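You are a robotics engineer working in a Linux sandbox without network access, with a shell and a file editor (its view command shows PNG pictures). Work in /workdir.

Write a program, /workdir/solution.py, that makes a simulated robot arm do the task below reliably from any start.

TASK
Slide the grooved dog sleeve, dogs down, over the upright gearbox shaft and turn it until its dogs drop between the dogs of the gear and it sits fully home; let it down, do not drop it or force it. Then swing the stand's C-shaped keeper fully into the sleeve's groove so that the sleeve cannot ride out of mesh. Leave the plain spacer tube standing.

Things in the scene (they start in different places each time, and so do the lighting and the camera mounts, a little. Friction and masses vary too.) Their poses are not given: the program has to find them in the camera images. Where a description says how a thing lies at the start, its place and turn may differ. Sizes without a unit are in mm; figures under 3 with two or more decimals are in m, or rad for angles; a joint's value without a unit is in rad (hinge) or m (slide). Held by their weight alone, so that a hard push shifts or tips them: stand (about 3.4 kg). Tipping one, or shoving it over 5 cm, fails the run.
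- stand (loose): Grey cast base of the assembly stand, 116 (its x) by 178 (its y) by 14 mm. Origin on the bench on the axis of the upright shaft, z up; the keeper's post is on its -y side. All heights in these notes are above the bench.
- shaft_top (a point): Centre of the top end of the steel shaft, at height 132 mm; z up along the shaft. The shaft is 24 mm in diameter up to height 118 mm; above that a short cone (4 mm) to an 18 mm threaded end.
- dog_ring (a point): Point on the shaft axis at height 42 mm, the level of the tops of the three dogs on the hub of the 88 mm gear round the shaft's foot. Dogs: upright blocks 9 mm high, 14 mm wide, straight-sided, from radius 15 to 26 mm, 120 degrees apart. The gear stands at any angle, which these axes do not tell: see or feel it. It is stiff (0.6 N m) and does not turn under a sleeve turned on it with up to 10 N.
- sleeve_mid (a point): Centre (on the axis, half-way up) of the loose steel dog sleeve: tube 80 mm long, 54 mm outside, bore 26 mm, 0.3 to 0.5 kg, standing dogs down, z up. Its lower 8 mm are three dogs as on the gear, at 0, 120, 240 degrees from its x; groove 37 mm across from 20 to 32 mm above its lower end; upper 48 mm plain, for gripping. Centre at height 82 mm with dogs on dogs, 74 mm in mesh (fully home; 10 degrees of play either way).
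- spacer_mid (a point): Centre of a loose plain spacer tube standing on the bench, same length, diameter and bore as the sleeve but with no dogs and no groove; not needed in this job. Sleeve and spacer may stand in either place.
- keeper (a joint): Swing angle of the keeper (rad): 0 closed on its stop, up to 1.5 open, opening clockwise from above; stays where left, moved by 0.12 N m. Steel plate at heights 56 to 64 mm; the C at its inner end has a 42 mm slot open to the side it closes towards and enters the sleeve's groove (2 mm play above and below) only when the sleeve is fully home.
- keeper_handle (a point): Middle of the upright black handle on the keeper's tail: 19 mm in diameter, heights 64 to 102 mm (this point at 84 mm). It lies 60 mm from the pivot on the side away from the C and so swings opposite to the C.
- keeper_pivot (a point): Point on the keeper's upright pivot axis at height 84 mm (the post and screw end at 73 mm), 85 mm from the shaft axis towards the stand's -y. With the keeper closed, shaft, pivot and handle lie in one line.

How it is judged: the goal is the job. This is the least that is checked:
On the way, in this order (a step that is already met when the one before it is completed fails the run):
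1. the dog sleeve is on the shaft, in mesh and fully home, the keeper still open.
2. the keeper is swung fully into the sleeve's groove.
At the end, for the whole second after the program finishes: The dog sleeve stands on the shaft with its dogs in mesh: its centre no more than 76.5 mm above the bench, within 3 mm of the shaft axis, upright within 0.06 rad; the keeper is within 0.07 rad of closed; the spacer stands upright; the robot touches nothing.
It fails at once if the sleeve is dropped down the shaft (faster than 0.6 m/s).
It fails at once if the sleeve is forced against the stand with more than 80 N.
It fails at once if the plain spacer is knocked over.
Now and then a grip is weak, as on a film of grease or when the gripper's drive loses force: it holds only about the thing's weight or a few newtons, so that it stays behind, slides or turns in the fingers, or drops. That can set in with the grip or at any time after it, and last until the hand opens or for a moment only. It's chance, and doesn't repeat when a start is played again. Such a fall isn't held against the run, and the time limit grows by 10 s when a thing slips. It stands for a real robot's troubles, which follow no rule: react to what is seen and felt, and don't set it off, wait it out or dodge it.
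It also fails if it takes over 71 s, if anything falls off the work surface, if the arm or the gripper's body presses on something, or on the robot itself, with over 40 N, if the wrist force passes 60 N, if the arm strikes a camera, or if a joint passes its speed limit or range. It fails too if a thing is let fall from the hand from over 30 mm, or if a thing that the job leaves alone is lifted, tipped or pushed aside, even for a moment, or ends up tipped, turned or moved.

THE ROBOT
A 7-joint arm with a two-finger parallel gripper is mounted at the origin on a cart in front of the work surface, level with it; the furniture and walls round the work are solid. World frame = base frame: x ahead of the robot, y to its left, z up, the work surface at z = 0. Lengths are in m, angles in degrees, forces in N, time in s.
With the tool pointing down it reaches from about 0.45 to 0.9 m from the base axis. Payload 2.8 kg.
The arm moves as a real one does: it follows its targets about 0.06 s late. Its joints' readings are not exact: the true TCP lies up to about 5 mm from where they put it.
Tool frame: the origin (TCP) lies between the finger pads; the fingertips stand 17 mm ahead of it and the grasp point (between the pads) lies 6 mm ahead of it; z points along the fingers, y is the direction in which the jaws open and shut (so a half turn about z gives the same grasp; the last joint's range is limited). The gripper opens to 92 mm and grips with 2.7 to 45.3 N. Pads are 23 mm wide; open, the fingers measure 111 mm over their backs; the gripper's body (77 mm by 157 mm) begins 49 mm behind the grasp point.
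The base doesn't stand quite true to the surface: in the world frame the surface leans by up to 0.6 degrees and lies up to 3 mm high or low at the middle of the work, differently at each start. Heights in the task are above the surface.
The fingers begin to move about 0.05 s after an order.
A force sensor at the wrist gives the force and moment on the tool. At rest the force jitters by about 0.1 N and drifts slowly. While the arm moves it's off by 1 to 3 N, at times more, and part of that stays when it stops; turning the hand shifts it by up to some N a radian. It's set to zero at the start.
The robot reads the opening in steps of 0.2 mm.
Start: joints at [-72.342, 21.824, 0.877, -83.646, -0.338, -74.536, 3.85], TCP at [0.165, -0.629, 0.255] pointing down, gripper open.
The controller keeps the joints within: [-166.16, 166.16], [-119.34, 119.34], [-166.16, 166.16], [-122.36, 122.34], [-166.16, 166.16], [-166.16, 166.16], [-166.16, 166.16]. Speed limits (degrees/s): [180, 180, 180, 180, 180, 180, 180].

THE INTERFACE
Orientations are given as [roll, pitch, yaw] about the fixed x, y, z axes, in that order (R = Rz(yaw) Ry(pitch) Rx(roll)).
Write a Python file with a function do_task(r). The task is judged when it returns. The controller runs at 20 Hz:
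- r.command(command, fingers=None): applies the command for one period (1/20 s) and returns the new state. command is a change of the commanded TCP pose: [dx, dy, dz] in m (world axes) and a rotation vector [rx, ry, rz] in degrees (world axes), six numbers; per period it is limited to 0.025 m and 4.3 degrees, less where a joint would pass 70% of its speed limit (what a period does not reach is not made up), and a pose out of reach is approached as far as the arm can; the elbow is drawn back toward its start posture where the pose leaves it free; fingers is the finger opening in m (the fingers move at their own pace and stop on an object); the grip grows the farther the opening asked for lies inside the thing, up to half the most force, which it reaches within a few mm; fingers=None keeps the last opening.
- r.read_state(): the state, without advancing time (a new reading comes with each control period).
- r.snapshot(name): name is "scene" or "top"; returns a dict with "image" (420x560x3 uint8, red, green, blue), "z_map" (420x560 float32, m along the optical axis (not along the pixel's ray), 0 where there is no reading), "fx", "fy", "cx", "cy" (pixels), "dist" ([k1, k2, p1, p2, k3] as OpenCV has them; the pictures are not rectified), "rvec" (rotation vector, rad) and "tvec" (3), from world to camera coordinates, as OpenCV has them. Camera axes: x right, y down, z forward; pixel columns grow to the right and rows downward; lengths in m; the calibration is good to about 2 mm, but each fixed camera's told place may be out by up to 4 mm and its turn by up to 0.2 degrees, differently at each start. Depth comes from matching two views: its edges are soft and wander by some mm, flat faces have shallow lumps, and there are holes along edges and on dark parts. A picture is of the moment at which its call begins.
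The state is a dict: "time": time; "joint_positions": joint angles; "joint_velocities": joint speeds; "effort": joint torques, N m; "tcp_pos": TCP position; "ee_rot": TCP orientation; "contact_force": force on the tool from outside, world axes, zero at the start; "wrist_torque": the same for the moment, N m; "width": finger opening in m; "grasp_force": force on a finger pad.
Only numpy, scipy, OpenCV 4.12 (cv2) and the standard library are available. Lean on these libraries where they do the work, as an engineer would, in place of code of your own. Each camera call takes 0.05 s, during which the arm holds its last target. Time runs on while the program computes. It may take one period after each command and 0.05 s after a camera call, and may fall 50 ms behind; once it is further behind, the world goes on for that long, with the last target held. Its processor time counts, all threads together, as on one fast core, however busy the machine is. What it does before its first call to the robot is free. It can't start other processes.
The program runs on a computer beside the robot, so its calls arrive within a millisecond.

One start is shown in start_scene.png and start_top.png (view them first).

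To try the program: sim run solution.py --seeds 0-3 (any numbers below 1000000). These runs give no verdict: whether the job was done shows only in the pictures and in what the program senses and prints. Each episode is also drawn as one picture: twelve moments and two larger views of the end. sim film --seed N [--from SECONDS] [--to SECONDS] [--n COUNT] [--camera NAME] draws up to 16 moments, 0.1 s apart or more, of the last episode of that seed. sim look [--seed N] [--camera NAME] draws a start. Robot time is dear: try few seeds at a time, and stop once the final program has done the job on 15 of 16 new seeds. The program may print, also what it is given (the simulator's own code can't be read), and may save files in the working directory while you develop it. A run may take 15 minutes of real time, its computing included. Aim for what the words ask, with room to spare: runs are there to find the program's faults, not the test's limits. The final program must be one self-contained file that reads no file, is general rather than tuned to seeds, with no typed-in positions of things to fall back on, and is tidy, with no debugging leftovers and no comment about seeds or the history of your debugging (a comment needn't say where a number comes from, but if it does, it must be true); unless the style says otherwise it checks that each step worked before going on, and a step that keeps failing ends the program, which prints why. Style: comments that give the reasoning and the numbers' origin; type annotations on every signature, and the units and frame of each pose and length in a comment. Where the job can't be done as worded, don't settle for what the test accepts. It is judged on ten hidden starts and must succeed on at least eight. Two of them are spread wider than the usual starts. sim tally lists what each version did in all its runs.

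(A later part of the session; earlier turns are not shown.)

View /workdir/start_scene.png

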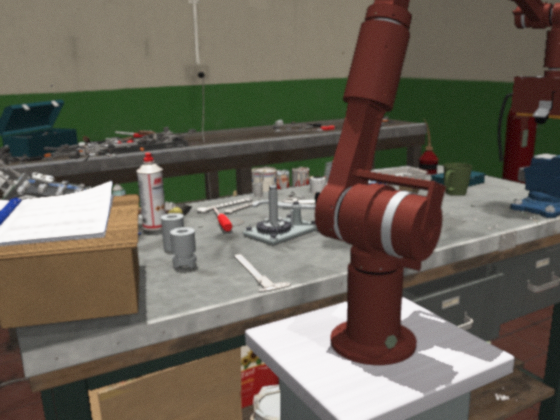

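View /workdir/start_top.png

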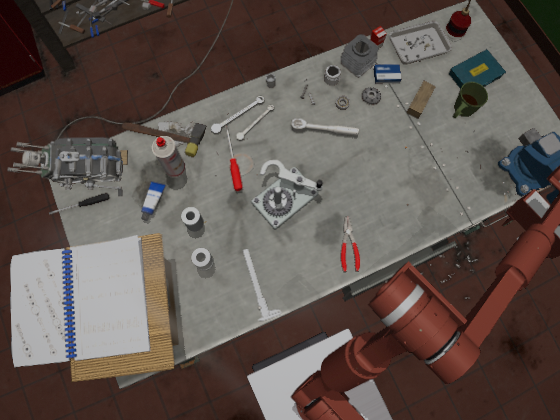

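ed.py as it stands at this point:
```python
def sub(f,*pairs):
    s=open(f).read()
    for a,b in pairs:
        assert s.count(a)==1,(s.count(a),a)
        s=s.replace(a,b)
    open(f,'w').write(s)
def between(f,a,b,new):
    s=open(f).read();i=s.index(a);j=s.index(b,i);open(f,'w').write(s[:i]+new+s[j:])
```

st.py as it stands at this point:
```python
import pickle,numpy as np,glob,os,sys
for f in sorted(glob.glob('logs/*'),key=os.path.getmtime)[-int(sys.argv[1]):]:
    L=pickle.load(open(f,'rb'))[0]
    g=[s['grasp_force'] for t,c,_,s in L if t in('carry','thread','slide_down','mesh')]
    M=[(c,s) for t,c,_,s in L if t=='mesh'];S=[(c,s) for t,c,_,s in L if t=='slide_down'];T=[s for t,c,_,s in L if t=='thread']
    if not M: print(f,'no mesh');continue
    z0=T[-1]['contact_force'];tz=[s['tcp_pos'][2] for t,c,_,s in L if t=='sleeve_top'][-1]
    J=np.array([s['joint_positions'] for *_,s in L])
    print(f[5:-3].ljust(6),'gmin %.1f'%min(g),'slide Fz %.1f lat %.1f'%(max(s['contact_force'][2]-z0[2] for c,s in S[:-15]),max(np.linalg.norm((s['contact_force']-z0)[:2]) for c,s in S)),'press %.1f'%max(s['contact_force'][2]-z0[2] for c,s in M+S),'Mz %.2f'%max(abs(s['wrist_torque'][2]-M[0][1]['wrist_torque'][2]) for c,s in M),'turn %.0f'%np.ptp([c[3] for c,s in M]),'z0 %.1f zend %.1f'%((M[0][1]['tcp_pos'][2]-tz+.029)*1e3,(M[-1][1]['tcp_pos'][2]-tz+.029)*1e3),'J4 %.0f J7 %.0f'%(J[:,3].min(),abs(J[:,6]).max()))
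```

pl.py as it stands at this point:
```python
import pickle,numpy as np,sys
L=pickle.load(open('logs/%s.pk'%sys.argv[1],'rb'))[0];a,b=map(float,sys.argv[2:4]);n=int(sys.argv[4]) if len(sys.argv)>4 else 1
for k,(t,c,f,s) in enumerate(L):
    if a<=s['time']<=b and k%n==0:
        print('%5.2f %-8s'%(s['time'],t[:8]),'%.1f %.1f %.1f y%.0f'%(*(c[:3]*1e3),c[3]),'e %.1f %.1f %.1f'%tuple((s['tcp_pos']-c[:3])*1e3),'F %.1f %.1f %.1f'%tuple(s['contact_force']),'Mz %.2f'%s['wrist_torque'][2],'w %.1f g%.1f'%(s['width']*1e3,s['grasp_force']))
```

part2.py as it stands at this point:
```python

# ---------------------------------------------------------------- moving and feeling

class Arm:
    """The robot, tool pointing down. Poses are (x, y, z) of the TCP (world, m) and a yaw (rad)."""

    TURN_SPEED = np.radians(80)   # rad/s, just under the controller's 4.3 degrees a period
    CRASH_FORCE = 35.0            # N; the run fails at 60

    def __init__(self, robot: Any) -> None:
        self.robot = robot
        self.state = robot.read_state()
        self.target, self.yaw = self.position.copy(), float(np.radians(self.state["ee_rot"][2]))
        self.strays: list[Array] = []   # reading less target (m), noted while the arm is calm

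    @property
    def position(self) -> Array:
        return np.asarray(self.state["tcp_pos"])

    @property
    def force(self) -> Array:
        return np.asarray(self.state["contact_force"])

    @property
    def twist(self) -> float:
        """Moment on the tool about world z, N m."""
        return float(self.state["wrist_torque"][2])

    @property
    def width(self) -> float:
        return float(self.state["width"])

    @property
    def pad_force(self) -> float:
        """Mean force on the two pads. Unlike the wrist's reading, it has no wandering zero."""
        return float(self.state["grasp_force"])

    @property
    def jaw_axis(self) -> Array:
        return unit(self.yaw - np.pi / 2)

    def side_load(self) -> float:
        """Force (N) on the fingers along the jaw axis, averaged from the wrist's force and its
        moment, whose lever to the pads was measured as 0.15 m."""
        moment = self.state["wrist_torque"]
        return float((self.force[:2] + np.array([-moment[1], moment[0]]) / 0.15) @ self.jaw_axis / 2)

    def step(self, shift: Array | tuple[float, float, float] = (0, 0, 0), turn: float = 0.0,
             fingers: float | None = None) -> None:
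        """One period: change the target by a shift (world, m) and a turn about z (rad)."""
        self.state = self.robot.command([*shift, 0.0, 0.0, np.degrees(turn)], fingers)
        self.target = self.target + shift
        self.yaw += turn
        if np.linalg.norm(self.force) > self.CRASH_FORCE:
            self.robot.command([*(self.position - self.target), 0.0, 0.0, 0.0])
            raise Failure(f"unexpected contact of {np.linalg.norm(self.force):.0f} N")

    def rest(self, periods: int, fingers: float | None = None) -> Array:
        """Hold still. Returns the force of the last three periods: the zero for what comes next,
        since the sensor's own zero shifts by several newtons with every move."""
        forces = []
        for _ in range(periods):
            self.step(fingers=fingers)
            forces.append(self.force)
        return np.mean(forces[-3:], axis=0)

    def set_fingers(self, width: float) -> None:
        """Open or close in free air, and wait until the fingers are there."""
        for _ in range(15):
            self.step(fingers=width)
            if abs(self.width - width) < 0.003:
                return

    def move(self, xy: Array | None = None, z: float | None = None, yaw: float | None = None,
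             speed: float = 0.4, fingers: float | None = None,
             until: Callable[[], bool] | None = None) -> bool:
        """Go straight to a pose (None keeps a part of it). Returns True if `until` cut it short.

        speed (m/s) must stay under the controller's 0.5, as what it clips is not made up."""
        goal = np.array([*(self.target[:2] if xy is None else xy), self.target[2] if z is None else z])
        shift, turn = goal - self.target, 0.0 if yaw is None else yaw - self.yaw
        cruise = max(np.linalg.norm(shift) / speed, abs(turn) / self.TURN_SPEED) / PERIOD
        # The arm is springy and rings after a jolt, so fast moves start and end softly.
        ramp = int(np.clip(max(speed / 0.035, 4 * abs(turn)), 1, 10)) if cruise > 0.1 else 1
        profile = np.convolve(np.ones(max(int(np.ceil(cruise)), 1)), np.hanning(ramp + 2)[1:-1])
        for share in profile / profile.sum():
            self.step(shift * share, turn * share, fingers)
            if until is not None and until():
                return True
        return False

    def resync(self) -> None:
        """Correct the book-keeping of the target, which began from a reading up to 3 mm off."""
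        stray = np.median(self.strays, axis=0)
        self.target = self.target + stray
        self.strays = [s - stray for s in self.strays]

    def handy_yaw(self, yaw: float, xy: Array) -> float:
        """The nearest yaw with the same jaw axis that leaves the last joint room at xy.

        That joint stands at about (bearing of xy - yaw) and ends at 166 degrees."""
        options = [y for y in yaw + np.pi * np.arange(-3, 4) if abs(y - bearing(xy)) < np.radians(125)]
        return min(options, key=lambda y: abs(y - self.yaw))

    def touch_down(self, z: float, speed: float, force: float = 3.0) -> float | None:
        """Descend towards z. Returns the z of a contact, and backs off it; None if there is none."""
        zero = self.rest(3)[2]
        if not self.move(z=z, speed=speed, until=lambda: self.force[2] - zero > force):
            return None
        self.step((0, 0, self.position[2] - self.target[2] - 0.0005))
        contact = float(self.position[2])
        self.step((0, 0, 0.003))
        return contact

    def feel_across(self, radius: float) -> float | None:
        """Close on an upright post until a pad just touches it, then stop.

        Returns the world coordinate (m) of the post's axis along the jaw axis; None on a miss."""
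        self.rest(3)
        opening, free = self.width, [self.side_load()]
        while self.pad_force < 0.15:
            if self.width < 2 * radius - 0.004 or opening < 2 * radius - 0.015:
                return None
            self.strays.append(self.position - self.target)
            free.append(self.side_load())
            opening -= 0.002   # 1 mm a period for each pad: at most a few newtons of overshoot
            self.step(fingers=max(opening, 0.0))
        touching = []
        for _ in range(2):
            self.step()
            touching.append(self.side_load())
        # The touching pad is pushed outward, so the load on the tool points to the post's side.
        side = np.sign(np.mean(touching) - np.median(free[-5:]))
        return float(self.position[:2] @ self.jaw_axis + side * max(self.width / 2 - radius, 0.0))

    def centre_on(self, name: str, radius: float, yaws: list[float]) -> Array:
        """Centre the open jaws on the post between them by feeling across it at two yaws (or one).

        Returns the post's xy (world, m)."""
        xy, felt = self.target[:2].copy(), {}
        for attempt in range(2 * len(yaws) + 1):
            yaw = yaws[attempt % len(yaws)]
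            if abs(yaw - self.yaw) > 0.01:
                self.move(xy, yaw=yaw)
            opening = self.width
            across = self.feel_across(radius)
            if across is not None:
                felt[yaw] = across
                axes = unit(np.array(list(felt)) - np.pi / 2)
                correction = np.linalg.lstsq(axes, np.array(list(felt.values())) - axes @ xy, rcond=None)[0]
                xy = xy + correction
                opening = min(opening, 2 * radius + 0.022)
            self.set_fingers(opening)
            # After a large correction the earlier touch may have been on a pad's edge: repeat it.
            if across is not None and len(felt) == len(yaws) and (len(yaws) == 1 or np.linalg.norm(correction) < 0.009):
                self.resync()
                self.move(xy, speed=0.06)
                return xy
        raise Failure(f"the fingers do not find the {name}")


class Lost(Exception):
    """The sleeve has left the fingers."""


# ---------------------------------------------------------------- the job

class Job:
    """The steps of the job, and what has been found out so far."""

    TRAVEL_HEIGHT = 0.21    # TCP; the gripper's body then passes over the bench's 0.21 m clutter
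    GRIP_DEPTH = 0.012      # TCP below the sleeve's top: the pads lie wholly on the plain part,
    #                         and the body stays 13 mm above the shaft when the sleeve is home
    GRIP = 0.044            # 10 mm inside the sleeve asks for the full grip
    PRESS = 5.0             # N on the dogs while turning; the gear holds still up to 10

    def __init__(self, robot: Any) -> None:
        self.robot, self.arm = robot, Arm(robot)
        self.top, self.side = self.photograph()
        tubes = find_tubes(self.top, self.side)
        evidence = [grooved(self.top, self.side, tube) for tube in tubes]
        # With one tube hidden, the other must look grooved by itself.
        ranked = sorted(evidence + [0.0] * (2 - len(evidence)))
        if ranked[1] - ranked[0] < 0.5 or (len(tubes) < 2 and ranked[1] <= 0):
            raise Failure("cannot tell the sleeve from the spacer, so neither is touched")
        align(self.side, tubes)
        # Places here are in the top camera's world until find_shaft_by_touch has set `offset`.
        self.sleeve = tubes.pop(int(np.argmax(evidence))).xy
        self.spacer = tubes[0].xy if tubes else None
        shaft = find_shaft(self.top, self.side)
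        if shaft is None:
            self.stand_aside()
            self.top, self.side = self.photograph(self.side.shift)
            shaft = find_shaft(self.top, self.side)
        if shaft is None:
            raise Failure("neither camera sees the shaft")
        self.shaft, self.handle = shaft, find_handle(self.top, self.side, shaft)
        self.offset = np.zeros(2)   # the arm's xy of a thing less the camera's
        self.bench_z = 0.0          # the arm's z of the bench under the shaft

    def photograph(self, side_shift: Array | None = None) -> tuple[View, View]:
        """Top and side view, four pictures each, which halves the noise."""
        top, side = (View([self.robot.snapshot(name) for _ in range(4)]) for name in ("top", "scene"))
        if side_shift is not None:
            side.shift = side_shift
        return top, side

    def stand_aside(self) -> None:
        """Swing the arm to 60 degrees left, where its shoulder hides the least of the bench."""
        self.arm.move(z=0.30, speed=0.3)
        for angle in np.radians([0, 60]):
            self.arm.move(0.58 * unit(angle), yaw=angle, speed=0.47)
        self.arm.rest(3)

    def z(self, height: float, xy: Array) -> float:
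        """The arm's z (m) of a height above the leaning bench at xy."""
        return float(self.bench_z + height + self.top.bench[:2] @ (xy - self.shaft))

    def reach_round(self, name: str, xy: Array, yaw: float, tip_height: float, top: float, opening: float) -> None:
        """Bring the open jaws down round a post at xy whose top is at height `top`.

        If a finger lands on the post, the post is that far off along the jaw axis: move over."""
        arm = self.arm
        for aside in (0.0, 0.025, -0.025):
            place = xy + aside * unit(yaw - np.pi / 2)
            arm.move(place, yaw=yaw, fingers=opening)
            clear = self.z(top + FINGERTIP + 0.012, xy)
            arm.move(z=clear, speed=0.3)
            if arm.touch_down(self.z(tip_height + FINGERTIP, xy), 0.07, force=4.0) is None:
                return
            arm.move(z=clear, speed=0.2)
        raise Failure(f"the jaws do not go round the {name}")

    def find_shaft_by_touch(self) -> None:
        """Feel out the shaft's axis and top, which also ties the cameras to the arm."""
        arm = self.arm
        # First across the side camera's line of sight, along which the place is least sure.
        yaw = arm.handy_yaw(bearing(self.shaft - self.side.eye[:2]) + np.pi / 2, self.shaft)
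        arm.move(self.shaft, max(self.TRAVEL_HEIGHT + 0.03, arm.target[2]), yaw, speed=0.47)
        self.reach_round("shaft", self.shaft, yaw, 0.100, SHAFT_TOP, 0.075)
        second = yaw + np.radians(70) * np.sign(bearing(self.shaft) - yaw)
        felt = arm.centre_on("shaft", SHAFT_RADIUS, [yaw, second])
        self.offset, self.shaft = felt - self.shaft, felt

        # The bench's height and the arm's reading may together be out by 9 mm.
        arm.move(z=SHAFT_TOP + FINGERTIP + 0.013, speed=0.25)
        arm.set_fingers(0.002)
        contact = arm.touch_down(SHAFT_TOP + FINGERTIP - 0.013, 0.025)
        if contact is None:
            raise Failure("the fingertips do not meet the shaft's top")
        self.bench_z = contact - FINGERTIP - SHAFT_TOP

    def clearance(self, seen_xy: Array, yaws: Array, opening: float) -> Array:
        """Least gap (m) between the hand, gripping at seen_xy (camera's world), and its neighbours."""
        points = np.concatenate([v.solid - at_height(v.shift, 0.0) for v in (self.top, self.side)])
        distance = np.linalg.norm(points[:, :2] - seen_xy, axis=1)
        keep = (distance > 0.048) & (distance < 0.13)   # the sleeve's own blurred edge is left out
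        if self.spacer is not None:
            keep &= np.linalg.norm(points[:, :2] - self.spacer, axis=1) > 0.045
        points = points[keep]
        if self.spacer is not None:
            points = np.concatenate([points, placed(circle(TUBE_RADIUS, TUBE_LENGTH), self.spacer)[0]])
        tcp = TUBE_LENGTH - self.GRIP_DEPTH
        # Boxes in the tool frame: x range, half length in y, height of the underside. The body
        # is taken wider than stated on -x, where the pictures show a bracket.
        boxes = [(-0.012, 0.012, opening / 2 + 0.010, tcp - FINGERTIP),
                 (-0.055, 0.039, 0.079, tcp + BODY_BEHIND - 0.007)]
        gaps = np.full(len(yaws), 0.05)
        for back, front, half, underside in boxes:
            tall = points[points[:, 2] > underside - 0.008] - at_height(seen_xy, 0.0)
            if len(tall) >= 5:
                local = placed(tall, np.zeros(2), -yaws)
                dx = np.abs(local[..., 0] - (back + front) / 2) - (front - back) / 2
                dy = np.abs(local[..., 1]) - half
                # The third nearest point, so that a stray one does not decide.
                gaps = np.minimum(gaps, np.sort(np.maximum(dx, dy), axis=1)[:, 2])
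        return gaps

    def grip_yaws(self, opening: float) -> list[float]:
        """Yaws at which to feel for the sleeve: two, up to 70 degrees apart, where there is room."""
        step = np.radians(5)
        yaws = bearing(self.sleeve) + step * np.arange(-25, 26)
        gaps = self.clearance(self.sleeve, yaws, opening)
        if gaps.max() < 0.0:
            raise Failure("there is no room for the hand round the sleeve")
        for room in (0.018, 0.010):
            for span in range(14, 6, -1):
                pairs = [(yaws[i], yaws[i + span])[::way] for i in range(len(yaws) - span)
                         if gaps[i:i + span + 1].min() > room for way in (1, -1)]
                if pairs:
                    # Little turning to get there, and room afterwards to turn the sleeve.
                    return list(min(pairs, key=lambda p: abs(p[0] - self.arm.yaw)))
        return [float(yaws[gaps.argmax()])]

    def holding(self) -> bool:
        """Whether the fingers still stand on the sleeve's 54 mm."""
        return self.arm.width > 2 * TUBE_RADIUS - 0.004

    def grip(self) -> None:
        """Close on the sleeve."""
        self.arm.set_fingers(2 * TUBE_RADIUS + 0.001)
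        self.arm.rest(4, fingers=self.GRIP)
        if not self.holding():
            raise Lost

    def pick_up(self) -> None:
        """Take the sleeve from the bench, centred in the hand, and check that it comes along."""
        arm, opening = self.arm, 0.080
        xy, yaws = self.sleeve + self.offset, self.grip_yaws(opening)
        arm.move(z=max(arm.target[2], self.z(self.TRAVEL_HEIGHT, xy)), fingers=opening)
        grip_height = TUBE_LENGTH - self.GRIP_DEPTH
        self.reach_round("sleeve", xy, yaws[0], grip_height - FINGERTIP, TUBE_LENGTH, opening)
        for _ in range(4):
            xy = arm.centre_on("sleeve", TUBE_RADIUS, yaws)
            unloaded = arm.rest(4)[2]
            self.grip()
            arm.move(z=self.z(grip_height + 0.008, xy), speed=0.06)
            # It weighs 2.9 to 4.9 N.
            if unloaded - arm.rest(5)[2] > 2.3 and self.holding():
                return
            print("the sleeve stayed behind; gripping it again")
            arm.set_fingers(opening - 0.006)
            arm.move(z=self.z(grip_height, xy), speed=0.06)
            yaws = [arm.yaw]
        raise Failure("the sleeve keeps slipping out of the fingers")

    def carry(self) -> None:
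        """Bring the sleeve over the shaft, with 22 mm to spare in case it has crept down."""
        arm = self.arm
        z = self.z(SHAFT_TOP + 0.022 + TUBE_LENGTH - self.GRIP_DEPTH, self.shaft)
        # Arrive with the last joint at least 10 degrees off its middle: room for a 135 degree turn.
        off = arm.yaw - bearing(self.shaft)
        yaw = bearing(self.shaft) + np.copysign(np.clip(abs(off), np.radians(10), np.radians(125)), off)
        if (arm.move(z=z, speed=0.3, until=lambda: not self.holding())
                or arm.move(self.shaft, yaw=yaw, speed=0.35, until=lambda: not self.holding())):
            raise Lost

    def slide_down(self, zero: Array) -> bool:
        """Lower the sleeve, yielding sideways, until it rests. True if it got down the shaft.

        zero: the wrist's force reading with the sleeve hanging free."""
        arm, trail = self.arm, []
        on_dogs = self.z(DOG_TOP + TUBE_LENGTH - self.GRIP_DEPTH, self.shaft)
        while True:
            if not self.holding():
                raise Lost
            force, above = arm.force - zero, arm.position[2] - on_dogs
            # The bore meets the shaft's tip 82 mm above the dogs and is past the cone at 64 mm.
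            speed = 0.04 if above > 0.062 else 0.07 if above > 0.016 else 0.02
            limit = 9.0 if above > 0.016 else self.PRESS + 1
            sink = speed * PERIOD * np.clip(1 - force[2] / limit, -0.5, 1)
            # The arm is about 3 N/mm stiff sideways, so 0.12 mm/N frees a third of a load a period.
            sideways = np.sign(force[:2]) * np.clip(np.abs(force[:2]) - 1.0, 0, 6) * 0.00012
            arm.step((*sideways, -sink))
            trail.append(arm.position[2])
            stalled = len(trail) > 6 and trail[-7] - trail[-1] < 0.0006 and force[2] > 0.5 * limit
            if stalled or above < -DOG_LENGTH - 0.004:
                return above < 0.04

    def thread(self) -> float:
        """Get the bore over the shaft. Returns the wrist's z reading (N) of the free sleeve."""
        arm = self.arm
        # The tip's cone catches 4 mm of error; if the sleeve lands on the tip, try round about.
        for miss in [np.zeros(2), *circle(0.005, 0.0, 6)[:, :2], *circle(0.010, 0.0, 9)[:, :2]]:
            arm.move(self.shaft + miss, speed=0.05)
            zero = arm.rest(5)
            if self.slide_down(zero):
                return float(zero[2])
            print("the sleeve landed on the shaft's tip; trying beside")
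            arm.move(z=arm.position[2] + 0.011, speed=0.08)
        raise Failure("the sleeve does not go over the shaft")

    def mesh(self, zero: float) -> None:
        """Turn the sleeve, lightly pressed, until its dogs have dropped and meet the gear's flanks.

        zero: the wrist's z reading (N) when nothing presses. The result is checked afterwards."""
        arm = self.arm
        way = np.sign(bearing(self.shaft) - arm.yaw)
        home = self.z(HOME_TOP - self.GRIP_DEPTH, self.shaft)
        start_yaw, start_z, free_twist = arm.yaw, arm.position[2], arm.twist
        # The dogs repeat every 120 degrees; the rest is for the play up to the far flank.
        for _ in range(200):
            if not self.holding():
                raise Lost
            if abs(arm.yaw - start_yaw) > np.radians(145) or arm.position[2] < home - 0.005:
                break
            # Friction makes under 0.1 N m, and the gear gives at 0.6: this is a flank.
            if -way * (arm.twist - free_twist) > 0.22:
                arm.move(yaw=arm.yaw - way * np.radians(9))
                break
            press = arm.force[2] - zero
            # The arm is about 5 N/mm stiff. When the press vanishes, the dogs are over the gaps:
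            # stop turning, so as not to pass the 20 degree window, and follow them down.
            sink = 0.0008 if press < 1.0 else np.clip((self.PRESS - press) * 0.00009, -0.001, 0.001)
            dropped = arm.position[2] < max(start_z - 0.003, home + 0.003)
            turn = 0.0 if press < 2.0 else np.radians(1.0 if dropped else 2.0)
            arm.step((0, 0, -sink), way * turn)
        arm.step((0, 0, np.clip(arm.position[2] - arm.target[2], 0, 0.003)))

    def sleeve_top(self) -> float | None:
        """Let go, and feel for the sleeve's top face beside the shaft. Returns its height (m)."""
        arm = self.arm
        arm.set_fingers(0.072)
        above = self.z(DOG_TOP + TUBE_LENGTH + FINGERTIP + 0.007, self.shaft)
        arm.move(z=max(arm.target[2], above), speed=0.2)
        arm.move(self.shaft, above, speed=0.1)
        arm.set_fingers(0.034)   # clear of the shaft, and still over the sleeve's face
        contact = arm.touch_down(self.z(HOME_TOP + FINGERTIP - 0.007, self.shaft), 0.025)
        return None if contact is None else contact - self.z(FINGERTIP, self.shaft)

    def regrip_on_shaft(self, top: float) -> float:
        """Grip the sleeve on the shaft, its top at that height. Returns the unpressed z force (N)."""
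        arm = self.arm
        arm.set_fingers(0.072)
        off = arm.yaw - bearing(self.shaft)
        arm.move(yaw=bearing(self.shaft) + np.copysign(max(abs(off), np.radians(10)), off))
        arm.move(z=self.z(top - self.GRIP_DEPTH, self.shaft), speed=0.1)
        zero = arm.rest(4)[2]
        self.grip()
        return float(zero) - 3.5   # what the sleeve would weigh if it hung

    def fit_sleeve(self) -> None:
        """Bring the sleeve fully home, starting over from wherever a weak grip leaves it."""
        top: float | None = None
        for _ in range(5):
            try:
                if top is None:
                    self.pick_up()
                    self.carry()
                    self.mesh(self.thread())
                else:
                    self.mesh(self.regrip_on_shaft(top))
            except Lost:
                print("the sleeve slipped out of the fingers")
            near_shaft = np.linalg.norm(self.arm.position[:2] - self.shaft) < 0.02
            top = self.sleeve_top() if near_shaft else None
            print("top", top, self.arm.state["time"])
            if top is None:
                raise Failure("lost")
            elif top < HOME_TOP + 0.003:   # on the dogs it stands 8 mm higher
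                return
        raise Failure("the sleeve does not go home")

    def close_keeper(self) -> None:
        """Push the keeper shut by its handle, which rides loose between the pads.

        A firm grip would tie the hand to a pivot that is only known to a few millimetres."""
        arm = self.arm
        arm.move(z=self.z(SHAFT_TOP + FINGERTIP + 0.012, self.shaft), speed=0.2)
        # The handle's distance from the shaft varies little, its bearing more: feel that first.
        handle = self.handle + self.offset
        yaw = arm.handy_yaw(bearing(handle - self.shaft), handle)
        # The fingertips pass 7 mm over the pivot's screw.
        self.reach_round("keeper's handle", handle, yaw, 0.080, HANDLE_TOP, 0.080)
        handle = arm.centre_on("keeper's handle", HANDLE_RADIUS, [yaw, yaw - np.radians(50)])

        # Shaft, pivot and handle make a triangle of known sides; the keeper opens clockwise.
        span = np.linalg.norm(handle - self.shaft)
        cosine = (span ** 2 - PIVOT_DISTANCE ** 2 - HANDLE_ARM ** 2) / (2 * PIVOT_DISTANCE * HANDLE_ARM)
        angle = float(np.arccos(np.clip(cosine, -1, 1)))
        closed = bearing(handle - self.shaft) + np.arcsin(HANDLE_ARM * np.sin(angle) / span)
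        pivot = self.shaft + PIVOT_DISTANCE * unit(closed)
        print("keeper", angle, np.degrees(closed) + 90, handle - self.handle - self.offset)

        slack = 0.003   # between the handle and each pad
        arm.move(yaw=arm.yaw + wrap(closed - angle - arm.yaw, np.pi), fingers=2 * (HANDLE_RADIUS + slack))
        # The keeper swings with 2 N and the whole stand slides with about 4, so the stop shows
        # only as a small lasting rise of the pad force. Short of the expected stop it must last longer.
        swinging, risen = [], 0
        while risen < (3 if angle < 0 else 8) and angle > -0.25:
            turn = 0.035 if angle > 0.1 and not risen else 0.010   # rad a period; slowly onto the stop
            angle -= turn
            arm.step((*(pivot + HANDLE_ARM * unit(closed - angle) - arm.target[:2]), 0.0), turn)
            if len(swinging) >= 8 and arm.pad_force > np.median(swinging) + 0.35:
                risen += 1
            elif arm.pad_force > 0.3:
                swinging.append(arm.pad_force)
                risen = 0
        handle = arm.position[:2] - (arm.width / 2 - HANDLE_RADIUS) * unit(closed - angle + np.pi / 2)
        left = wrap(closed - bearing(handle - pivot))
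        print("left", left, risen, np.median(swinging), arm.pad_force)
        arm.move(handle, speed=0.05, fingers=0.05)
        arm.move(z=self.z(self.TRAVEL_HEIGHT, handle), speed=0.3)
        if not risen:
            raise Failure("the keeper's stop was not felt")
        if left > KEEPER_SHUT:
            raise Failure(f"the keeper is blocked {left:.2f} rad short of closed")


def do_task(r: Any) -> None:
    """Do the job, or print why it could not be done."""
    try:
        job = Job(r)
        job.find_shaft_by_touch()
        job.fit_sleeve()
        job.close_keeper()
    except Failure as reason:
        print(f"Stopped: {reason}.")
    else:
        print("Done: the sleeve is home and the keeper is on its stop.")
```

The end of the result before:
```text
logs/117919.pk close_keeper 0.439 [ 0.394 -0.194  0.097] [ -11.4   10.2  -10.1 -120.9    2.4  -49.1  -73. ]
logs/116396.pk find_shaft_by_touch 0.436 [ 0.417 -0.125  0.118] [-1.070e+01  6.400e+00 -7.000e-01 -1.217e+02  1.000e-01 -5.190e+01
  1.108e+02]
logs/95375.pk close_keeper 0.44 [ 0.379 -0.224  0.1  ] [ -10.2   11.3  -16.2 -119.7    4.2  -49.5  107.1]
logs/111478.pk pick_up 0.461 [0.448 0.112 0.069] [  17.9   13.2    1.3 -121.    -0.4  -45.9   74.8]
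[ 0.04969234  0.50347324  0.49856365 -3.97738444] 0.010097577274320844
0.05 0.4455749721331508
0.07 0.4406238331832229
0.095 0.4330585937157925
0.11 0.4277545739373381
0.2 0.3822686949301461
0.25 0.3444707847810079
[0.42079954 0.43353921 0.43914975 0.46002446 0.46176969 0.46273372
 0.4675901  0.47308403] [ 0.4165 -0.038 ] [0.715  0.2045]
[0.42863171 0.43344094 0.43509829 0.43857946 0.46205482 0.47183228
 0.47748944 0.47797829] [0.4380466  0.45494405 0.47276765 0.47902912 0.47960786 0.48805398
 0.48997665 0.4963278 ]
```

```bash
cd /workdir; python3 - <<'E'
from ed import *
f='part2.py'
between(f,"    def handy_yaw","    def touch_down",'''    def handy_yaw(self, yaw: float, xy: Array, sweep: float) -> float:
        """The nearest yaw with the same jaw axis that can turn +-sweep (rad) at xy.

        The last joint stands at (bearing of xy - yaw), give or take 15 degrees, and ends at 166."""
        options = [y for y in yaw + np.pi * np.arange(-3, 4) if abs(y - bearing(xy)) + sweep < np.radians(140)]
        return min(options, key=lambda y: abs(y - self.yaw))

''')
sub(f,("+ np.pi / 2, self.shaft)\n","+ np.pi / 2, self.shaft, np.radians(10))\n"),
("yaw = arm.handy_yaw(bearing(handle - self.shaft), handle)","yaw = arm.handy_yaw(bearing(handle - self.shaft), handle, np.radians(49))"),
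("PRESS = 5.0 ","PRESS = 4.0 "),
("else 0.07 if above > 0.016 else 0.02","else 0.07 if above > 0.016 else 0.02 if above > 0.004 else 0.011"),
("self.PRESS + 1\n","self.PRESS\n"),
("sink = 0.0008 if press < 1.0 else np.clip((self.PRESS - press) * 0.00009, -0.001, 0.001)","sink = 0.0005 if press < 1.0 else np.clip((self.PRESS - press) * 0.00008, -0.001, 0.001)"),
("press < 2.0","press < 1.8"),
("np.radians(145)","np.radians(150)"),
("+ 0.35:","+ 0.3:"),
('''            arm.move(z=self.z(grip_height + 0.008, xy), speed=0.06)
            # It weighs 2.9 to 4.9 N.
            if unloaded - arm.rest(5)[2] > 2.3 and self.holding():
                return
            print("the sleeve stayed behind; gripping it again")
''','''            # Threading loads the grip with up to 9 N, so it must bear that against the bench;
            # then the sleeve's weight (2.9 to 4.9 N) must come up with the hand.
            if arm.touch_down(self.z(grip_height - 0.006, xy), 0.012, force=9.0) is not None:
                arm.move(z=self.z(grip_height + 0.008, xy), speed=0.05)
                if unloaded - arm.rest(5)[2] > 2.3 and self.holding():
                    return
            print("the grip is weak; gripping again")
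'''),
)
E
cat part1.py part2.py devtail.py > dev.py; sim run dev.py --seeds 31-34 | grep -v -e drawn -e printed; python3 st.py 4
```

```text
seed 31: ran (42.15 s, 0.3 s of it while the program computed)
  peaks (forces smoothed over 0.04 s; joint_speed as a share of its limit): {'wrist_N': 9.26, 'joint_speed': 0.47}
    top 0.11407335934316361 29.6
    keeper 1.172314283028536 -1.1501758742296317 [ 0.00215205 -0.00242457]
    left -0.020113365666960092 3 1.1718464814475738 2.2883065097598276
    Done: the sleeve is home and the keeper is on its stop.
    T 40.9 offset [-3.5 -1.7] z 5.1 shaft [ 0.637 -0.218] sleeve [0.69  0.125]
    id 121461
seed 32: ran (41.01 s, 0.26 s of it while the program computed)
  peaks (forces smoothed over 0.04 s; joint_speed as a share of its limit): {'wrist_N': 12.68, 'joint_speed': 0.5}
    top 0.1140090718853798 28.3083
    keeper 1.1646684878221925 -6.251228968140552 [ 0.00284539 -0.00123352]
    left -0.023223756821483033 3 1.204747075389605 2.3653831858457464
    Done: the sleeve is home and the keeper is on its stop.
    T 39.7 offset [ 3.4 -7.9] z 3.6 shaft [ 0.479 -0.069] sleeve [0.416 0.061]
    id 132951
seed 33: ran (39.7 s, 0.25 s of it while the program computed)
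  peaks (forces smoothed over 0.04 s; joint_speed as a share of its limit): {'wrist_N': 9.57, 'joint_speed': 0.56}
    top 0.11393677717834537 27.95
    keeper 1.0141650445448516 -8.838842316845344 [ 0.00292994 -0.0034145 ]
    left -0.01941190802779058 3 1.2064269676920958 2.9716135697169266
    Done: the sleeve is home and the keeper is on its stop.
    T 38.4 offset [ 3.2 -0.7] z 2.1 shaft [ 0.484 -0.189] sleeve [0.604 0.016]
    id 90893
seed 34: ran (42.13 s, 0.28 s of it while the program computed)
  peaks (forces smoothed over 0.04 s; joint_speed as a share of its limit): {'wrist_N': 9.73, 'joint_speed': 0.5}
    top 0.11381517722770339 28.9333
    keeper 1.3567162298968536 4.9727654079813135 [ 0.00161813 -0.00047609]
    left -0.01723267578323462 3 1.1560458352323622 3.06342283029835
    Done: the sleeve is home and the keeper is on its stop.
    T 40.8 offset [7.6 2.7] z -0.2 shaft [ 0.488 -0.093] sleeve [0.51  0.086]
    id 129226
4 run
129226 gmin 22.6 slide Fz 0.9 lat 0.8 press 7.5 Mz 0.30 turn 81 z0 7.3 zend -0.7 J4 -117 J7 122
121461 gmin 22.6 slide Fz 1.0 lat 0.7 press 7.9 Mz 0.34 turn 52 z0 8.8 zend 0.9 J4 -94 J7 118
90893  gmin 22.6 slide Fz 1.1 lat 0.9 press 6.6 Mz 0.26 turn 24 z0 -0.5 zend -0.5 J4 -113 J7 118
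132951 gmin 22.6 slide Fz 0.9 lat 0.9 press 9.3 Mz 0.41 turn 71 z0 8.7 zend 1.5 J4 -122 J7 130
```

```bash
cd /workdir; python3 - <<'E'
import pickle,numpy as np
np.set_printoptions(suppress=True,linewidth=200,precision=1)
L=pickle.load(open('logs/132951.pk','rb'))[0]
for t,c,f,s in L[::4]:
    if 9.5<s['time']<22: print('%.1f'%s['time'],t[:7],c[:3]*1e3,round(c[3]),(s['tcp_pos']-c[:3])*1e3,s['ee_rot'],s['joint_positions'],'%.0f'%(s['width']*1e3))
E
```

```text
9.5 pick_up [478.9 -68.9 155.4] -48 [-0.8  0.2 -2.3] [179.9   0.1 -48.2] [  -2.     9.    -1.4 -113.6    0.3  -57.5   44.7] 2
9.7 pick_up [478.9 -68.9 174.5] -48 [-1.6 -0.6 -9.8] [179.8   0.2 -48.3] [  -1.9    8.3   -1.7 -112.9    0.3  -59.2   44.6] 42
9.9 pick_up [478.9 -68.9 208.7] -48 [-0.3 -1.1 -6.8] [-180.     0.1  -48.4] [  -1.7    6.1   -1.9 -110.4    0.3  -63.6   44.6] 79
10.1 reach_r [478.8 -68.6 213.6] -48 [-0.   0.6 -0.6] [-180.     0.1  -48.2] [  -1.3    5.5   -2.1 -109.6    0.3  -65.    44.7] 80
10.3 reach_r [469.8 -50.2 213.6] -48 [  3.7 -13.5   0.9] [179.8  -0.2 -48.8] [  -0.4    4.7   -2.3 -110.3   -0.1  -65.    46.1] 80
10.5 reach_r [441.3   7.8 213.6] -47 [  7.8 -17.7   0.9] [-179.9    0.   -48. ] [   4.     1.1   -0.1 -114.     0.1  -64.9   51.9] 80
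10.7 reach_r [421.6  48.2 213.6] -47 [ 2.5 -4.5  1.5] [179.9   0.  -46.7] [   8.8   -2.     2.6 -117.     0.1  -65.1   58. ] 80
10.9 reach_r [419.4  52.6 213.2] -47 [0.4 1.5 1.2] [-180.    -0.1  -46.6] [  10.2   -2.4    2.6 -117.5    0.1  -64.8   59.4] 80
11.1 reach_r [419.4  52.6 189.9] -47 [ 1.2 -0.1 10.4] [-179.7   -0.1  -46.9] [  11.    -1.5    1.6 -118.5    0.1  -62.7   59.5] 80
11.3 reach_r [419.4  52.6 136.3] -47 [ 0.9 -2.4 12.7] [-179.8   -0.1  -47.3] [  14.3    2.6   -2.  -121.4    0.1  -55.8   59.5] 80
11.5 reach_r [419.4  52.6 113. ] -47 [ 0.  -0.6  1.8] [180.  -0. -47.] [  22.7    6.8  -10.5 -122.1    1.6  -51.2   58.2] 80
11.7 reach_r [419.4  52.6 112.6] -47 [ 0.1 -0.3  0.1] [-180.    -0.   -46.9] [  23.5    7.1  -11.4 -122.1    1.8  -50.9   58. ] 80
11.9 reach_r [419.4  52.6 100.6] -47 [ 0.4 -0.2  3.6] [-179.9   -0.   -46.9] [  26.     8.4  -14.1 -122.1    2.7  -49.6   57.2] 80
12.1 reach_r [419.4  52.6  87. ] -47 [ 0.7 -0.1  3.6] [-179.9   -0.   -46.9] [  29.6   10.6  -18.  -122.1    4.4  -47.8   55.8] 80
12.3 reach_r [419.4  52.6  73.3] -47 [ 0.7 -0.1  3.5] [-179.9   -0.   -46.9] [  32.6   12.9  -21.4 -122.1    6.6  -45.9   53.9] 80
12.5 pick_up [419.4  52.6  71.6] -47 [ 0.1 -0.  -0. ] [180.   -0.  -46.9] [  33.6   13.8  -22.6 -122.2    7.4  -45.3   53.3] 80
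12.7 pick_up [419.4  52.6  71.6] -47 [ 0.1  0.  -0. ] [180.   -0.  -46.8] [  33.6   13.8  -22.6 -122.2    7.4  -45.3   53.3] 75
12.9 pick_up [419.4  52.6  71.6] -47 [ 0.1  0.  -0. ] [180.   -0.  -46.8] [  33.6   13.8  -22.6 -122.2    7.4  -45.3   53.3] 67
13.1 pick_up [419.4  52.6  71.6] -47 [ 0.1  0.1 -0. ] [180.   -0.  -46.8] [  33.6   13.8  -22.6 -122.2    7.4  -45.3   53.3] 59
13.3 pick_up [419.4  52.6  71.6] -47 [ 0.1  0.8 -0.1] [-180.    -0.   -46.9] [  33.7   13.8  -22.6 -122.2    7.4  -45.3   53.4] 54
13.5 pick_up [419.4  52.6  71.6] -47 [ 0.1  0.8 -0. ] [-180.    -0.   -46.9] [  33.7   13.8  -22.6 -122.2    7.4  -45.3   53.4] 75
13.7 pick_up [419.4  52.6  71.6] -51 [-0.5  0.3  0.1] [-180.     0.   -49.3] [  34.    13.8  -23.  -122.2    7.6  -45.3   55.6] 76
13.9 pick_up [419.6  52.8  71.6] -64 [-2.  -0.9 -0.7] [179.9   0.1 -60.9] [  35.6   14.3  -24.9 -122.     8.5  -45.4   66.4] 76
14.1 pick_up [419.7  52.9  71.6] -80 [-2.  -1.3 -0.7] [179.9   0.  -76.5] [  38.    15.1  -27.5 -121.6    9.8  -45.5   80.9] 76
14.3 pick_up [419.8  53.   71.6] -95 [-2.  -1.3 -0.7] [179.9   0.  -92.2] [  40.5   16.1  -30.3 -121.2   11.3  -45.6   95.3] 76
14.5 pick_up [420.   53.2  71.6] -110 [-2.  -1.3 -0.8] [ 179.9   -0.  -107.2] [  43.    17.1  -33.2 -120.7   13.   -45.8  109. ] 76
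14.7 pick_up [420.   53.2  71.6] -116 [-2.  -1.2 -0.8] [ 179.9   -0.1 -116. ] [  44.5   17.7  -34.9 -120.4   14.1  -45.9  116.9] 76
14.9 pick_up [420.   53.2  71.6] -117 [-0.9 -0.7 -0.3] [ 179.9   -0.  -117. ] [  44.7   17.9  -35.1 -120.3   14.3  -45.9  117.8] 76
15.1 pick_up [420.   53.2  71.6] -117 [-0.3 -0.2 -0.1] [ 180.    -0.  -116.9] [  44.7   17.9  -35.1 -120.2   14.3  -45.9  117.8] 73
15.3 pick_up [420.   53.2  71.6] -117 [-0.   0.1 -0. ] [ 180.    -0.  -116.9] [  44.8   17.9  -35.1 -120.2   14.3  -45.9  117.8] 65
15.5 pick_up [420.   53.2  71.6] -117 [-0.   0.1  0. ] [ 180.    -0.  -116.9] [  44.8   17.9  -35.1 -120.2   14.3  -45.9  117.8] 57
15.7 pick_up [420.   53.2  71.6] -117 [-1.2  0.3  0. ] [ 179.8   -0.1 -116.8] [  44.8   17.9  -35.1 -120.2   14.3  -46.2  117.7] 60
15.9 pick_up [418.9  54.4  71.6] -117 [0.8 0.2 0.3] [ 180.    -0.  -116.8] [  45.1   17.9  -35.2 -120.2   14.3  -46.   117.9] 76
16.1 grip [418.9  54.4  71.6] -117 [0.9 1.2 0.3] [-180.    -0.  -116.7] [  45.2   17.9  -35.3 -120.2   14.3  -45.9  117.9] 76
16.3 grip [418.9  54.4  71.6] -117 [0.5 0.2 0. ] [-180.    -0.  -116.8] [  45.1   17.9  -35.3 -120.2   14.3  -45.9  117.9] 56
16.5 pick_up [418.9  54.4  71.6] -117 [0.3 0.2 0. ] [-180.    -0.  -116.9] [  45.1   17.9  -35.3 -120.3   14.3  -45.9  118. ] 54
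16.7 pick_up [418.9  54.4  70.4] -117 [0.3 0.2 1.2] [-180.     0.  -116.9] [  45.1   17.9  -35.3 -120.3   14.3  -45.8  118. ] 54
16.9 pick_up [418.9  54.4  70.9] -117 [0.3 0.2 0.5] [ 180.     0.1 -116.8] [  45.1   17.9  -35.3 -120.3   14.4  -45.9  117.8] 54
17.1 pick_up [418.9  54.4  79.6] -117 [-2.8 -1.2 -3.9] [ 179.8   -0.2 -117. ] [  45.5   17.3  -35.7 -120.3   13.8  -46.7  118.4] 54
17.3 pick_up [418.9  54.4  79.6] -117 [-1.1 -0.6 -1.1] [ 179.9   -0.1 -116.9] [  45.7   17.1  -35.8 -120.1   13.6  -46.8  118.6] 54
17.5 carry [418.9  54.4  85.9] -117 [-0.7 -0.2 -4.1] [ 179.9   -0.1 -116.9] [  46.    16.8  -36.  -119.9   13.3  -47.3  118.9] 54
17.7 carry [418.9  54.4 130.7] -117 [ -0.7  -0.1 -13.5] [ 179.9   -0.1 -116.9] [  48.5   13.2  -37.9 -118.2   10.2  -51.9  121.9] 54
17.9 carry [418.9  54.4 188.7] -117 [ -0.2   0.2 -13.1] [ 180.     0.1 -116.9] [  51.8    7.5  -39.8 -114.9    5.6  -59.5  126.4] 54
18.1 carry [418.9  54.4 223.5] -117 [ 0.3  0.9 -3.5] [-179.9    0.2 -116.8] [  53.6    3.6  -40.1 -111.9    2.7  -65.2  129.2] 54
18.3 carry [419.7  52.7 225.6] -117 [-1.1  0.8  0. ] [ 180.     0.  -116.9] [  53.     3.1  -39.5 -111.5    2.2  -66.1  129.6] 54
18.5 carry [434.7  21.9 225.6] -117 [-7.3 13.8  0.3] [ 179.7   -0.1 -116.2] [  50.     4.6  -39.8 -110.4    3.3  -66.4  125.1] 54
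18.7 carry [463.1 -36.4 225.6] -117 [-6.7 15.8  0.3] [ 180.    -0.  -116.3] [  41.2    9.2  -40.9 -106.9    6.6  -66.3  114.4] 54
18.9 carry [478.1 -67.2 225.6] -117 [-2.1  1.   0.4] [-179.9   -0.1 -117.2] [  33.1   12.4  -39.7 -104.     8.4  -66.5  107.9] 54
19.1 thread [478.9 -68.9 225.6] -117 [ 0.6 -0.3 -0.1] [-180.    -0.  -116.9] [  30.6   12.3  -37.5 -103.8    8.1  -66.6  107.4] 54
19.3 thread [478.9 -68.9 225.6] -117 [1.3 0.9 0.8] [-179.9    0.  -116.8] [  29.    11.6  -35.4 -103.9    7.3  -66.6  108. ] 54
19.5 slide_d [478.9 -68.9 217.9] -117 [0.4 0.8 2.1] [-180.     0.  -116.8] [  27.2   11.4  -33.4 -104.7    6.8  -65.9  108.3] 54
19.7 slide_d [478.9 -68.9 210. ] -117 [0.1 0.3 1.8] [ 180.    -0.  -116.8] [  25.4   11.4  -31.5 -105.5    6.5  -64.9  108.5] 54
19.9 slide_d [478.9 -68.9 202. ] -117 [0.1 0.1 2.3] [-180.     0.  -116.9] [  23.8   11.4  -29.8 -106.3    6.3  -63.9  108.6] 54
20.1 slide_d [478.9 -68.9 194.2] -117 [0.1 0.  2.8] [-179.9    0.1 -116.9] [  22.5   11.4  -28.4 -107.     6.1  -62.9  108.7] 54
20.3 slide_d [478.9 -68.9 186.3] -117 [0.1 0.1 2.3] [-180.     0.  -116.9] [  21.3   11.7  -27.1 -107.7    6.1  -61.9  108.7] 54
20.5 slide_d [478.9 -68.9 178.5] -117 [0.1 0.1 1.9] [-180.     0.  -116.9] [  20.3   12.   -26.1 -108.3    6.   -60.9  108.7] 54
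20.7 slide_d [478.9 -68.9 169. ] -117 [ 0.2 -0.   3.1] [-180.    -0.  -116.9] [  19.4   12.4  -25.1 -109.     6.   -59.9  108.6] 54
20.9 slide_d [478.9 -68.9 155.5] -117 [ 0.  -0.2  3.2] [-180.    -0.  -116.8] [  18.5   13.2  -24.3 -109.9    6.3  -58.2  108.3] 54
21.1 slide_d [478.9 -68.9 141.7] -117 [ 0.  -0.   3.1] [-180.    -0.  -116.8] [  17.8   14.1  -23.6 -110.7    6.7  -56.5  108. ] 54
21.3 slide_d [478.9 -68.9 127.7] -117 [0.1 0.  3.1] [-180.    -0.  -116.8] [  17.1   15.1  -22.9 -111.5    7.1  -54.8  107.6] 54
21.5 slide_d [478.9 -68.9 121.2] -117 [-0.  -0.1  0.8] [ 180.    -0.  -116.9] [  16.6   15.7  -22.5 -112.     7.4  -53.7  107.4] 54
21.7 slide_d [478.9 -68.9 117.3] -117 [ 0.1 -0.   1. ] [-180.     0.  -116.9] [  16.3   15.9  -22.2 -112.2    7.4  -53.2  107.3] 54
21.9 slide_d [478.9 -68.9 114.7] -117 [0.1 0.1 0.6] [-180.     0.  -116.8] [  16.1   16.1  -22.  -112.4    7.5  -52.8  107.3] 54
```

```bash
cd /workdir; python3 - <<'E'
from ed import *
f='part2.py'
sub(f,('''        stray = np.median(self.strays, axis=0)
        self.target = self.target + stray
        self.strays = [s - stray for s in self.strays]
''','''        if len(self.strays) >= 5:
            self.target = self.target + np.median(self.strays, axis=0)
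            self.strays = []
'''),
('''                raise Failure("lost")
''','''                self.find_fallen_sleeve()
'''),
('''    def fit_sleeve''','''    def find_fallen_sleeve(self) -> None:
        """Step out of the cameras' way and find the sleeve on the bench again."""
        self.arm.move(z=self.z(self.TRAVEL_HEIGHT + 0.03, self.shaft), fingers=FULL_OPENING)
        self.stand_aside()
        self.top, self.side = self.photograph()
        tubes = find_tubes(self.top, self.side)
        align(self.side, tubes)
        for tube in tubes:
            is_spacer = self.spacer is not None and np.linalg.norm(tube.xy - self.spacer) < 0.03
            if not is_spacer and grooved(self.top, self.side, tube) > 0:
                self.sleeve = tube.xy
                return
        raise Failure("the fallen sleeve does not stand on its dogs")

    def fit_sleeve'''))
E
python3 pl.py 117919 21 28 3 | grep mesh
cat > hook.py <<'E'

def HOOK(s,names,f):
    a=s.job.arm;mode=MODE[int(abs(s.shots[0][2]['tvec'][0])*1e6)];s.n=getattr(s,'n',0)
    z=a.position[2];d=np.linalg.norm(a.position[:2]-s.job.shaft)
    go={'low':'carry' in names and z>.085,'high':'carry' in names and z>.17,'mid':'carry' in names and d<.13,'over':'slide_down' in names,'shaft':'slide_down' in names and z<.17,'mesh':'mesh' in names,'grip':'pick_up' in names and 'grip' not in names and a.pad_force>20}[mode]
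    if s.n==0 and go: s.n=1;print('INJECT',mode,a.state['time'])
    if 0<s.n<(6 if mode not in('mesh','grip') else 40):
        s.n+=1
        if f is not None and f>.06: s.n=99;return f
        return .057 if mode not in('mesh','grip') else .0542
    if s.n in(6,40) and s.n!=99 and (s.n==40 or mode not in('mesh','grip')): s.n=99;return s.f
    return f
MODE={127074:'low',140889:'high',125516:'mid',116396:'over',136396:'shaft',117919:'mesh',80677:'grip'}
E
cat part1.py part2.py devtail.py hook.py > inj.py; sim run inj.py --seeds 0-6 | grep -v -e printed
```

```text
21.73 mesh     465.9 -108.0 110.7 y-118 e 0.2 -0.0 0.2 F 1.0 -0.3 3.9 Mz -0.06 w 54.2 g22.6
21.88 mesh     465.9 -108.0 111.7 y-112 e 0.8 0.1 -0.5 F 1.4 0.2 2.0 Mz -0.02 w 54.2 g22.6
22.02 mesh     465.9 -108.0 112.1 y-106 e 0.7 -0.1 -0.8 F 0.8 -0.7 1.8 Mz -0.04 w 54.2 g22.7
22.18 mesh     465.9 -108.0 112.2 y-100 e 0.7 -0.1 -0.9 F 0.9 -0.1 1.1 Mz -0.02 w 54.2 g22.7
22.32 mesh     465.9 -108.0 112.4 y-94 e 0.8 -0.2 -1.1 F 0.7 -0.2 0.8 Mz -0.03 w 54.2 g22.6
22.48 mesh     465.9 -108.0 112.5 y-88 e 0.9 0.1 -1.2 F -0.1 0.1 0.6 Mz -0.03 w 54.2 g22.7
22.62 mesh     465.9 -108.0 112.6 y-82 e 0.8 0.1 -1.2 F -0.1 -0.1 0.9 Mz -0.03 w 54.2 g22.7
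22.77 mesh     465.9 -108.0 112.6 y-76 e 0.8 0.1 -1.2 F -0.1 -0.0 0.5 Mz -0.03 w 54.2 g22.7
22.93 mesh     465.9 -108.0 112.6 y-70 e 0.9 0.1 -1.2 F -0.6 -0.1 0.5 Mz -0.05 w 54.2 g22.7
23.07 mesh     465.9 -108.0 112.6 y-64 e 0.7 0.2 -1.2 F -0.2 -0.2 0.1 Mz -0.02 w 54.2 g22.7
23.23 mesh     465.9 -108.0 112.6 y-58 e 0.7 0.2 -1.2 F -0.8 -0.3 1.0 Mz -0.02 w 54.2 g22.7
23.38 mesh     465.9 -108.0 112.6 y-52 e 0.7 0.1 -1.1 F -0.7 -0.8 0.7 Mz -0.01 w 54.2 g22.6
23.52 mesh     465.9 -108.0 112.6 y-46 e 0.7 0.1 -1.2 F -1.2 -0.2 0.5 Mz -0.00 w 54.2 g22.6
23.68 mesh     465.9 -108.0 112.6 y-40 e 0.6 0.1 -1.2 F -1.5 -0.8 -0.3 Mz 0.01 w 54.2 g22.6
23.82 mesh     465.9 -108.0 112.3 y-34 e 0.6 0.2 -1.3 F -0.8 -0.8 -0.9 Mz -0.01 w 54.2 g22.6
23.98 mesh     465.9 -108.0 111.3 y-30 e 0.0 0.5 -1.4 F -1.1 -0.7 -4.8 Mz 0.06 w 54.2 g22.6
24.12 mesh     465.9 -108.0 108.9 y-30 e 0.2 0.6 0.1 F -0.7 -1.3 -4.6 Mz 0.03 w 54.2 g22.6
24.27 mesh     465.9 -108.0 106.5 y-30 e 0.3 0.1 0.8 F -0.6 -1.0 -4.6 Mz 0.03 w 54.2 g22.6
24.43 mesh     465.9 -108.0 104.1 y-30 e 0.4 -0.2 1.1 F -0.2 -0.4 -4.5 Mz 0.03 w 54.2 g22.6
24.57 mesh     465.9 -108.0 102.4 y-29 e 0.4 -0.2 1.2 F -1.2 -0.5 1.1 Mz 0.04 w 54.2 g22.7
24.73 mesh     465.9 -108.0 102.5 y-26 e 0.6 -0.2 1.0 F -1.0 -0.1 0.1 Mz 0.01 w 54.2 g22.7
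24.88 mesh     465.9 -108.0 102.5 y-23 e 0.6 -0.0 1.0 F -0.9 -0.7 0.9 Mz 0.01 w 54.2 g22.7
25.02 mesh     465.9 -108.0 102.7 y-20 e 0.6 0.1 0.7 F -1.0 -1.0 1.6 Mz 0.02 w 54.2 g22.7
25.18 mesh     465.9 -108.0 103.0 y-17 e 0.5 0.1 0.4 F -0.7 -1.3 1.5 Mz 0.02 w 54.2 g22.7
25.32 mesh     465.9 -108.0 103.3 y-14 e 0.5 0.1 0.1 F -1.0 -0.9 1.6 Mz 0.04 w 54.2 g22.7
25.48 mesh     465.9 -108.0 103.5 y-11 e 0.6 0.1 -0.1 F -1.0 -1.2 1.1 Mz 0.04 w 54.2 g22.7
25.62 mesh     465.9 -108.0 103.6 y-8 e 0.2 -0.4 -0.2 F -1.3 -1.7 0.9 Mz 0.02 w 54.2 g22.7
25.77 mesh     465.9 -108.0 103.7 y-5 e 0.5 -0.5 -0.3 F -1.2 -1.7 1.0 Mz -0.06 w 54.2 g22.7
25.93 mesh     465.9 -108.0 103.8 y-2 e 0.8 -0.5 -0.4 F -1.2 -1.3 0.4 Mz -0.01 w 54.0 g22.7
26.07 mesh     465.9 -108.0 103.7 y1 e 0.5 -0.5 -0.4 F -1.3 -1.6 0.7 Mz -0.00 w 53.8 g22.7
26.23 mesh     465.9 -108.0 103.8 y4 e -0.2 -0.5 -0.4 F -1.0 -1.5 0.4 Mz -0.15 w 53.8 g22.7
26.38 mesh     465.9 -108.0 103.8 y7 e -0.7 -0.6 -0.4 F -0.9 -1.2 0.4 Mz -0.24 w 54.0 g22.7
26.52 mesh     465.9 -108.0 103.7 y10 e -0.8 -0.7 -0.3 F -0.7 -1.3 0.3 Mz -0.20 w 54.2 g22.7
26.68 mesh     465.9 -108.0 103.6 y13 e -0.7 -0.8 -0.3 F -0.9 -1.7 0.8 Mz -0.15 w 54.2 g22.7
26.82 mesh     465.9 -108.0 103.7 y16 e -0.4 -0.8 -0.3 F -1.2 -2.2 0.5 Mz -0.07 w 54.2 g22.7
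26.98 mesh     465.9 -108.0 103.7 y19 e -0.1 -0.8 -0.4 F -0.7 -2.1 0.3 Mz -0.02 w 54.2 g22.7
27.12 mesh     465.9 -108.0 103.6 y22 e 0.0 -0.8 -0.3 F -0.6 -2.0 0.8 Mz -0.13 w 54.0 g22.6
27.27 mesh     465.9 -108.0 103.6 y23 e -0.0 -0.7 -0.4 F -1.1 -1.5 0.3 Mz -0.40 w 54.0 g22.6
27.43 mesh     465.9 -108.0 103.6 y20 e -0.0 -0.7 -0.3 F -0.8 -1.8 -2.4 Mz -0.09 w 54.0 g22.6
27.57 mesh     465.9 -108.0 103.6 y16 e -0.8 -0.1 -0.2 F -0.7 -2.3 -4.4 Mz 0.10 w 54.0 g22.6
27.73 mesh     465.9 -108.0 103.6 y14 e -1.2 0.4 -0.3 F 0.2 -2.5 -2.9 Mz 0.10 w 54.0 g22.7
seed 0: ran (53.98 s, 0.43 s of it while the program computed)
  peaks (forces smoothed over 0.04 s; joint_speed as a share of its limit): {'wrist_N': 8.88, 'joint_speed': 0.51}
    INJECT low 17.7417
    the sleeve slipped out of the fingers
    top None 18.1417
    top 0.11405053613601081 41.3333
    keeper 1.2797495544923734 -16.842535222390808 [-0.00130116 -0.00297738]
    left -0.01990445263616314 3 1.1737039028957952 2.8798080020992245
    Done: the sleeve is home and the keeper is on its stop.
    T 52.7 offset [ 2.9 -1.5] z 4.8 shaft [ 0.525 -0.161] sleeve [0.522 0.059]
    id 127074
seed 1: ran (25.29 s, 0.39 s of it while the program computed)
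  peaks (forces smoothed over 0.04 s; joint_speed as a share of its limit): {'wrist_N': 9.48, 'joint_speed': 0.46}
    INJECT high 18.2583
    the sleeve slipped out of the fingers
    top None 18.6583
    Stopped: the fallen sleeve does not stand on its dogs.
    T 24.0 offset [ 8.6 -5.5] z 1.7 shaft [ 0.671 -0.041] sleeve [0.581 0.078]
    id 140889
seed 2: ran (30.31 s, 0.46 s of it while the program computed)
  peaks (forces smoothed over 0.04 s; joint_speed as a share of its limit): {'wrist_N': 10.26, 'joint_speed': 0.57}
    INJECT mid 20.675
    the sleeve slipped out of the fingers
    top None 23.575
    Stopped: the fallen sleeve does not stand on its dogs.
    T 29.0 offset [-0.6 -2.2] z 0.6 shaft [ 0.441 -0.227] sleeve [0.595 0.134]
    id 125516
seed 3: ran (40.97 s, 0.27 s of it while the program computed)
  peaks (forces smoothed over 0.04 s; joint_speed as a share of its limit): {'wrist_N': 10.4, 'joint_speed': 0.54}
    INJECT over 19.8667
    the sleeve slipped out of the fingers
    top 0.12213616886884841 22.2167
    top 0.11420549519680141 29.0167
    keeper 1.3086816246301956 2.8471375846009153 [ 0.00219791 -0.00317804]
    left -0.014410684139616325 3 1.2013064115308225 2.3262316131791394
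    Done: the sleeve is home and the keeper is on its stop.
    T 39.7 offset [1.5 3.1] z -1.4 shaft [ 0.422 -0.121] sleeve [ 0.593 -0.038]
    id 116396
seed 4: ran (44.94 s, 0.29 s of it while the program computed)
  peaks (forces smoothed over 0.04 s; joint_speed as a share of its limit): {'wrist_N': 10.77, 'joint_speed': 0.47}
    INJECT shaft 21.7917
    the sleeve slipped out of the fingers
    top 0.12186354739599738 23.7417
    top 0.11394307454622497 31.6917
    keeper 1.3952709454146346 -14.483550426597901 [ 0.00199695 -0.00245504]
    left -0.014056730242398618 3 1.1513545180787332 2.9786205487870276
    Done: the sleeve is home and the keeper is on its stop.
    T 43.6 offset [ 9.6 -1.2] z 5.4 shaft [ 0.597 -0.134] sleeve [0.668 0.171]
    id 136396
seed 5: ran (41.65 s, 0.25 s of it while the program computed)
  peaks (forces smoothed over 0.04 s; joint_speed as a share of its limit): {'wrist_N': 8.94, 'joint_speed': 0.54}
    INJECT mesh 22.3
    top 0.11407029282984625 29.35
    keeper 1.369320943560152 -7.4169336954558815 [ 0.00098359 -0.00256392]
    left -0.0345276449142764 3 1.1734410612552892 1.8257268861634657
    Done: the sleeve is home and the keeper is on its stop.
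    T 40.4 offset [ 4.9 -1. ] z 1.3 shaft [ 0.466 -0.108] sleeve [0.542 0.002]
    id 117919
seed 6: ran (42.04 s, 0.24 s of it while the program computed)
  peaks (forces smoothed over 0.04 s; joint_speed as a share of its limit): {'wrist_N': 9.15, 'joint_speed': 0.49}
    INJECT grip 13.5417
    top 0.11391220491767239 28.9917
    keeper 1.3145543692987114 -4.4367895251696154 [-0.0008974   0.00135439]
    left -0.025185751621944696 3 1.221667020872701 1.7112717521376908
    Done: the sleeve is home and the keeper is on its stop.
    T 40.7 offset [ 2.8 -0. ] z 4.7 shaft [ 0.548 -0.129] sleeve [0.551 0.037]
    id 80677
seed 0 drawn, picture: /workdir/pics/film_101_0.png
seed 1 drawn, picture: /workdir/pics/film_101_1.png
seed 2 drawn, picture: /workdir/pics/film_101_2.png
seed 3 drawn, picture: /workdir/pics/film_101_3.png
seed 4 drawn, picture: /workdir/pics/film_101_4.png
seed 5 drawn, picture: /workdir/pics/film_101_5.png
seed 6 drawn, picture: /workdir/pics/film_101_6.png
7 run
```

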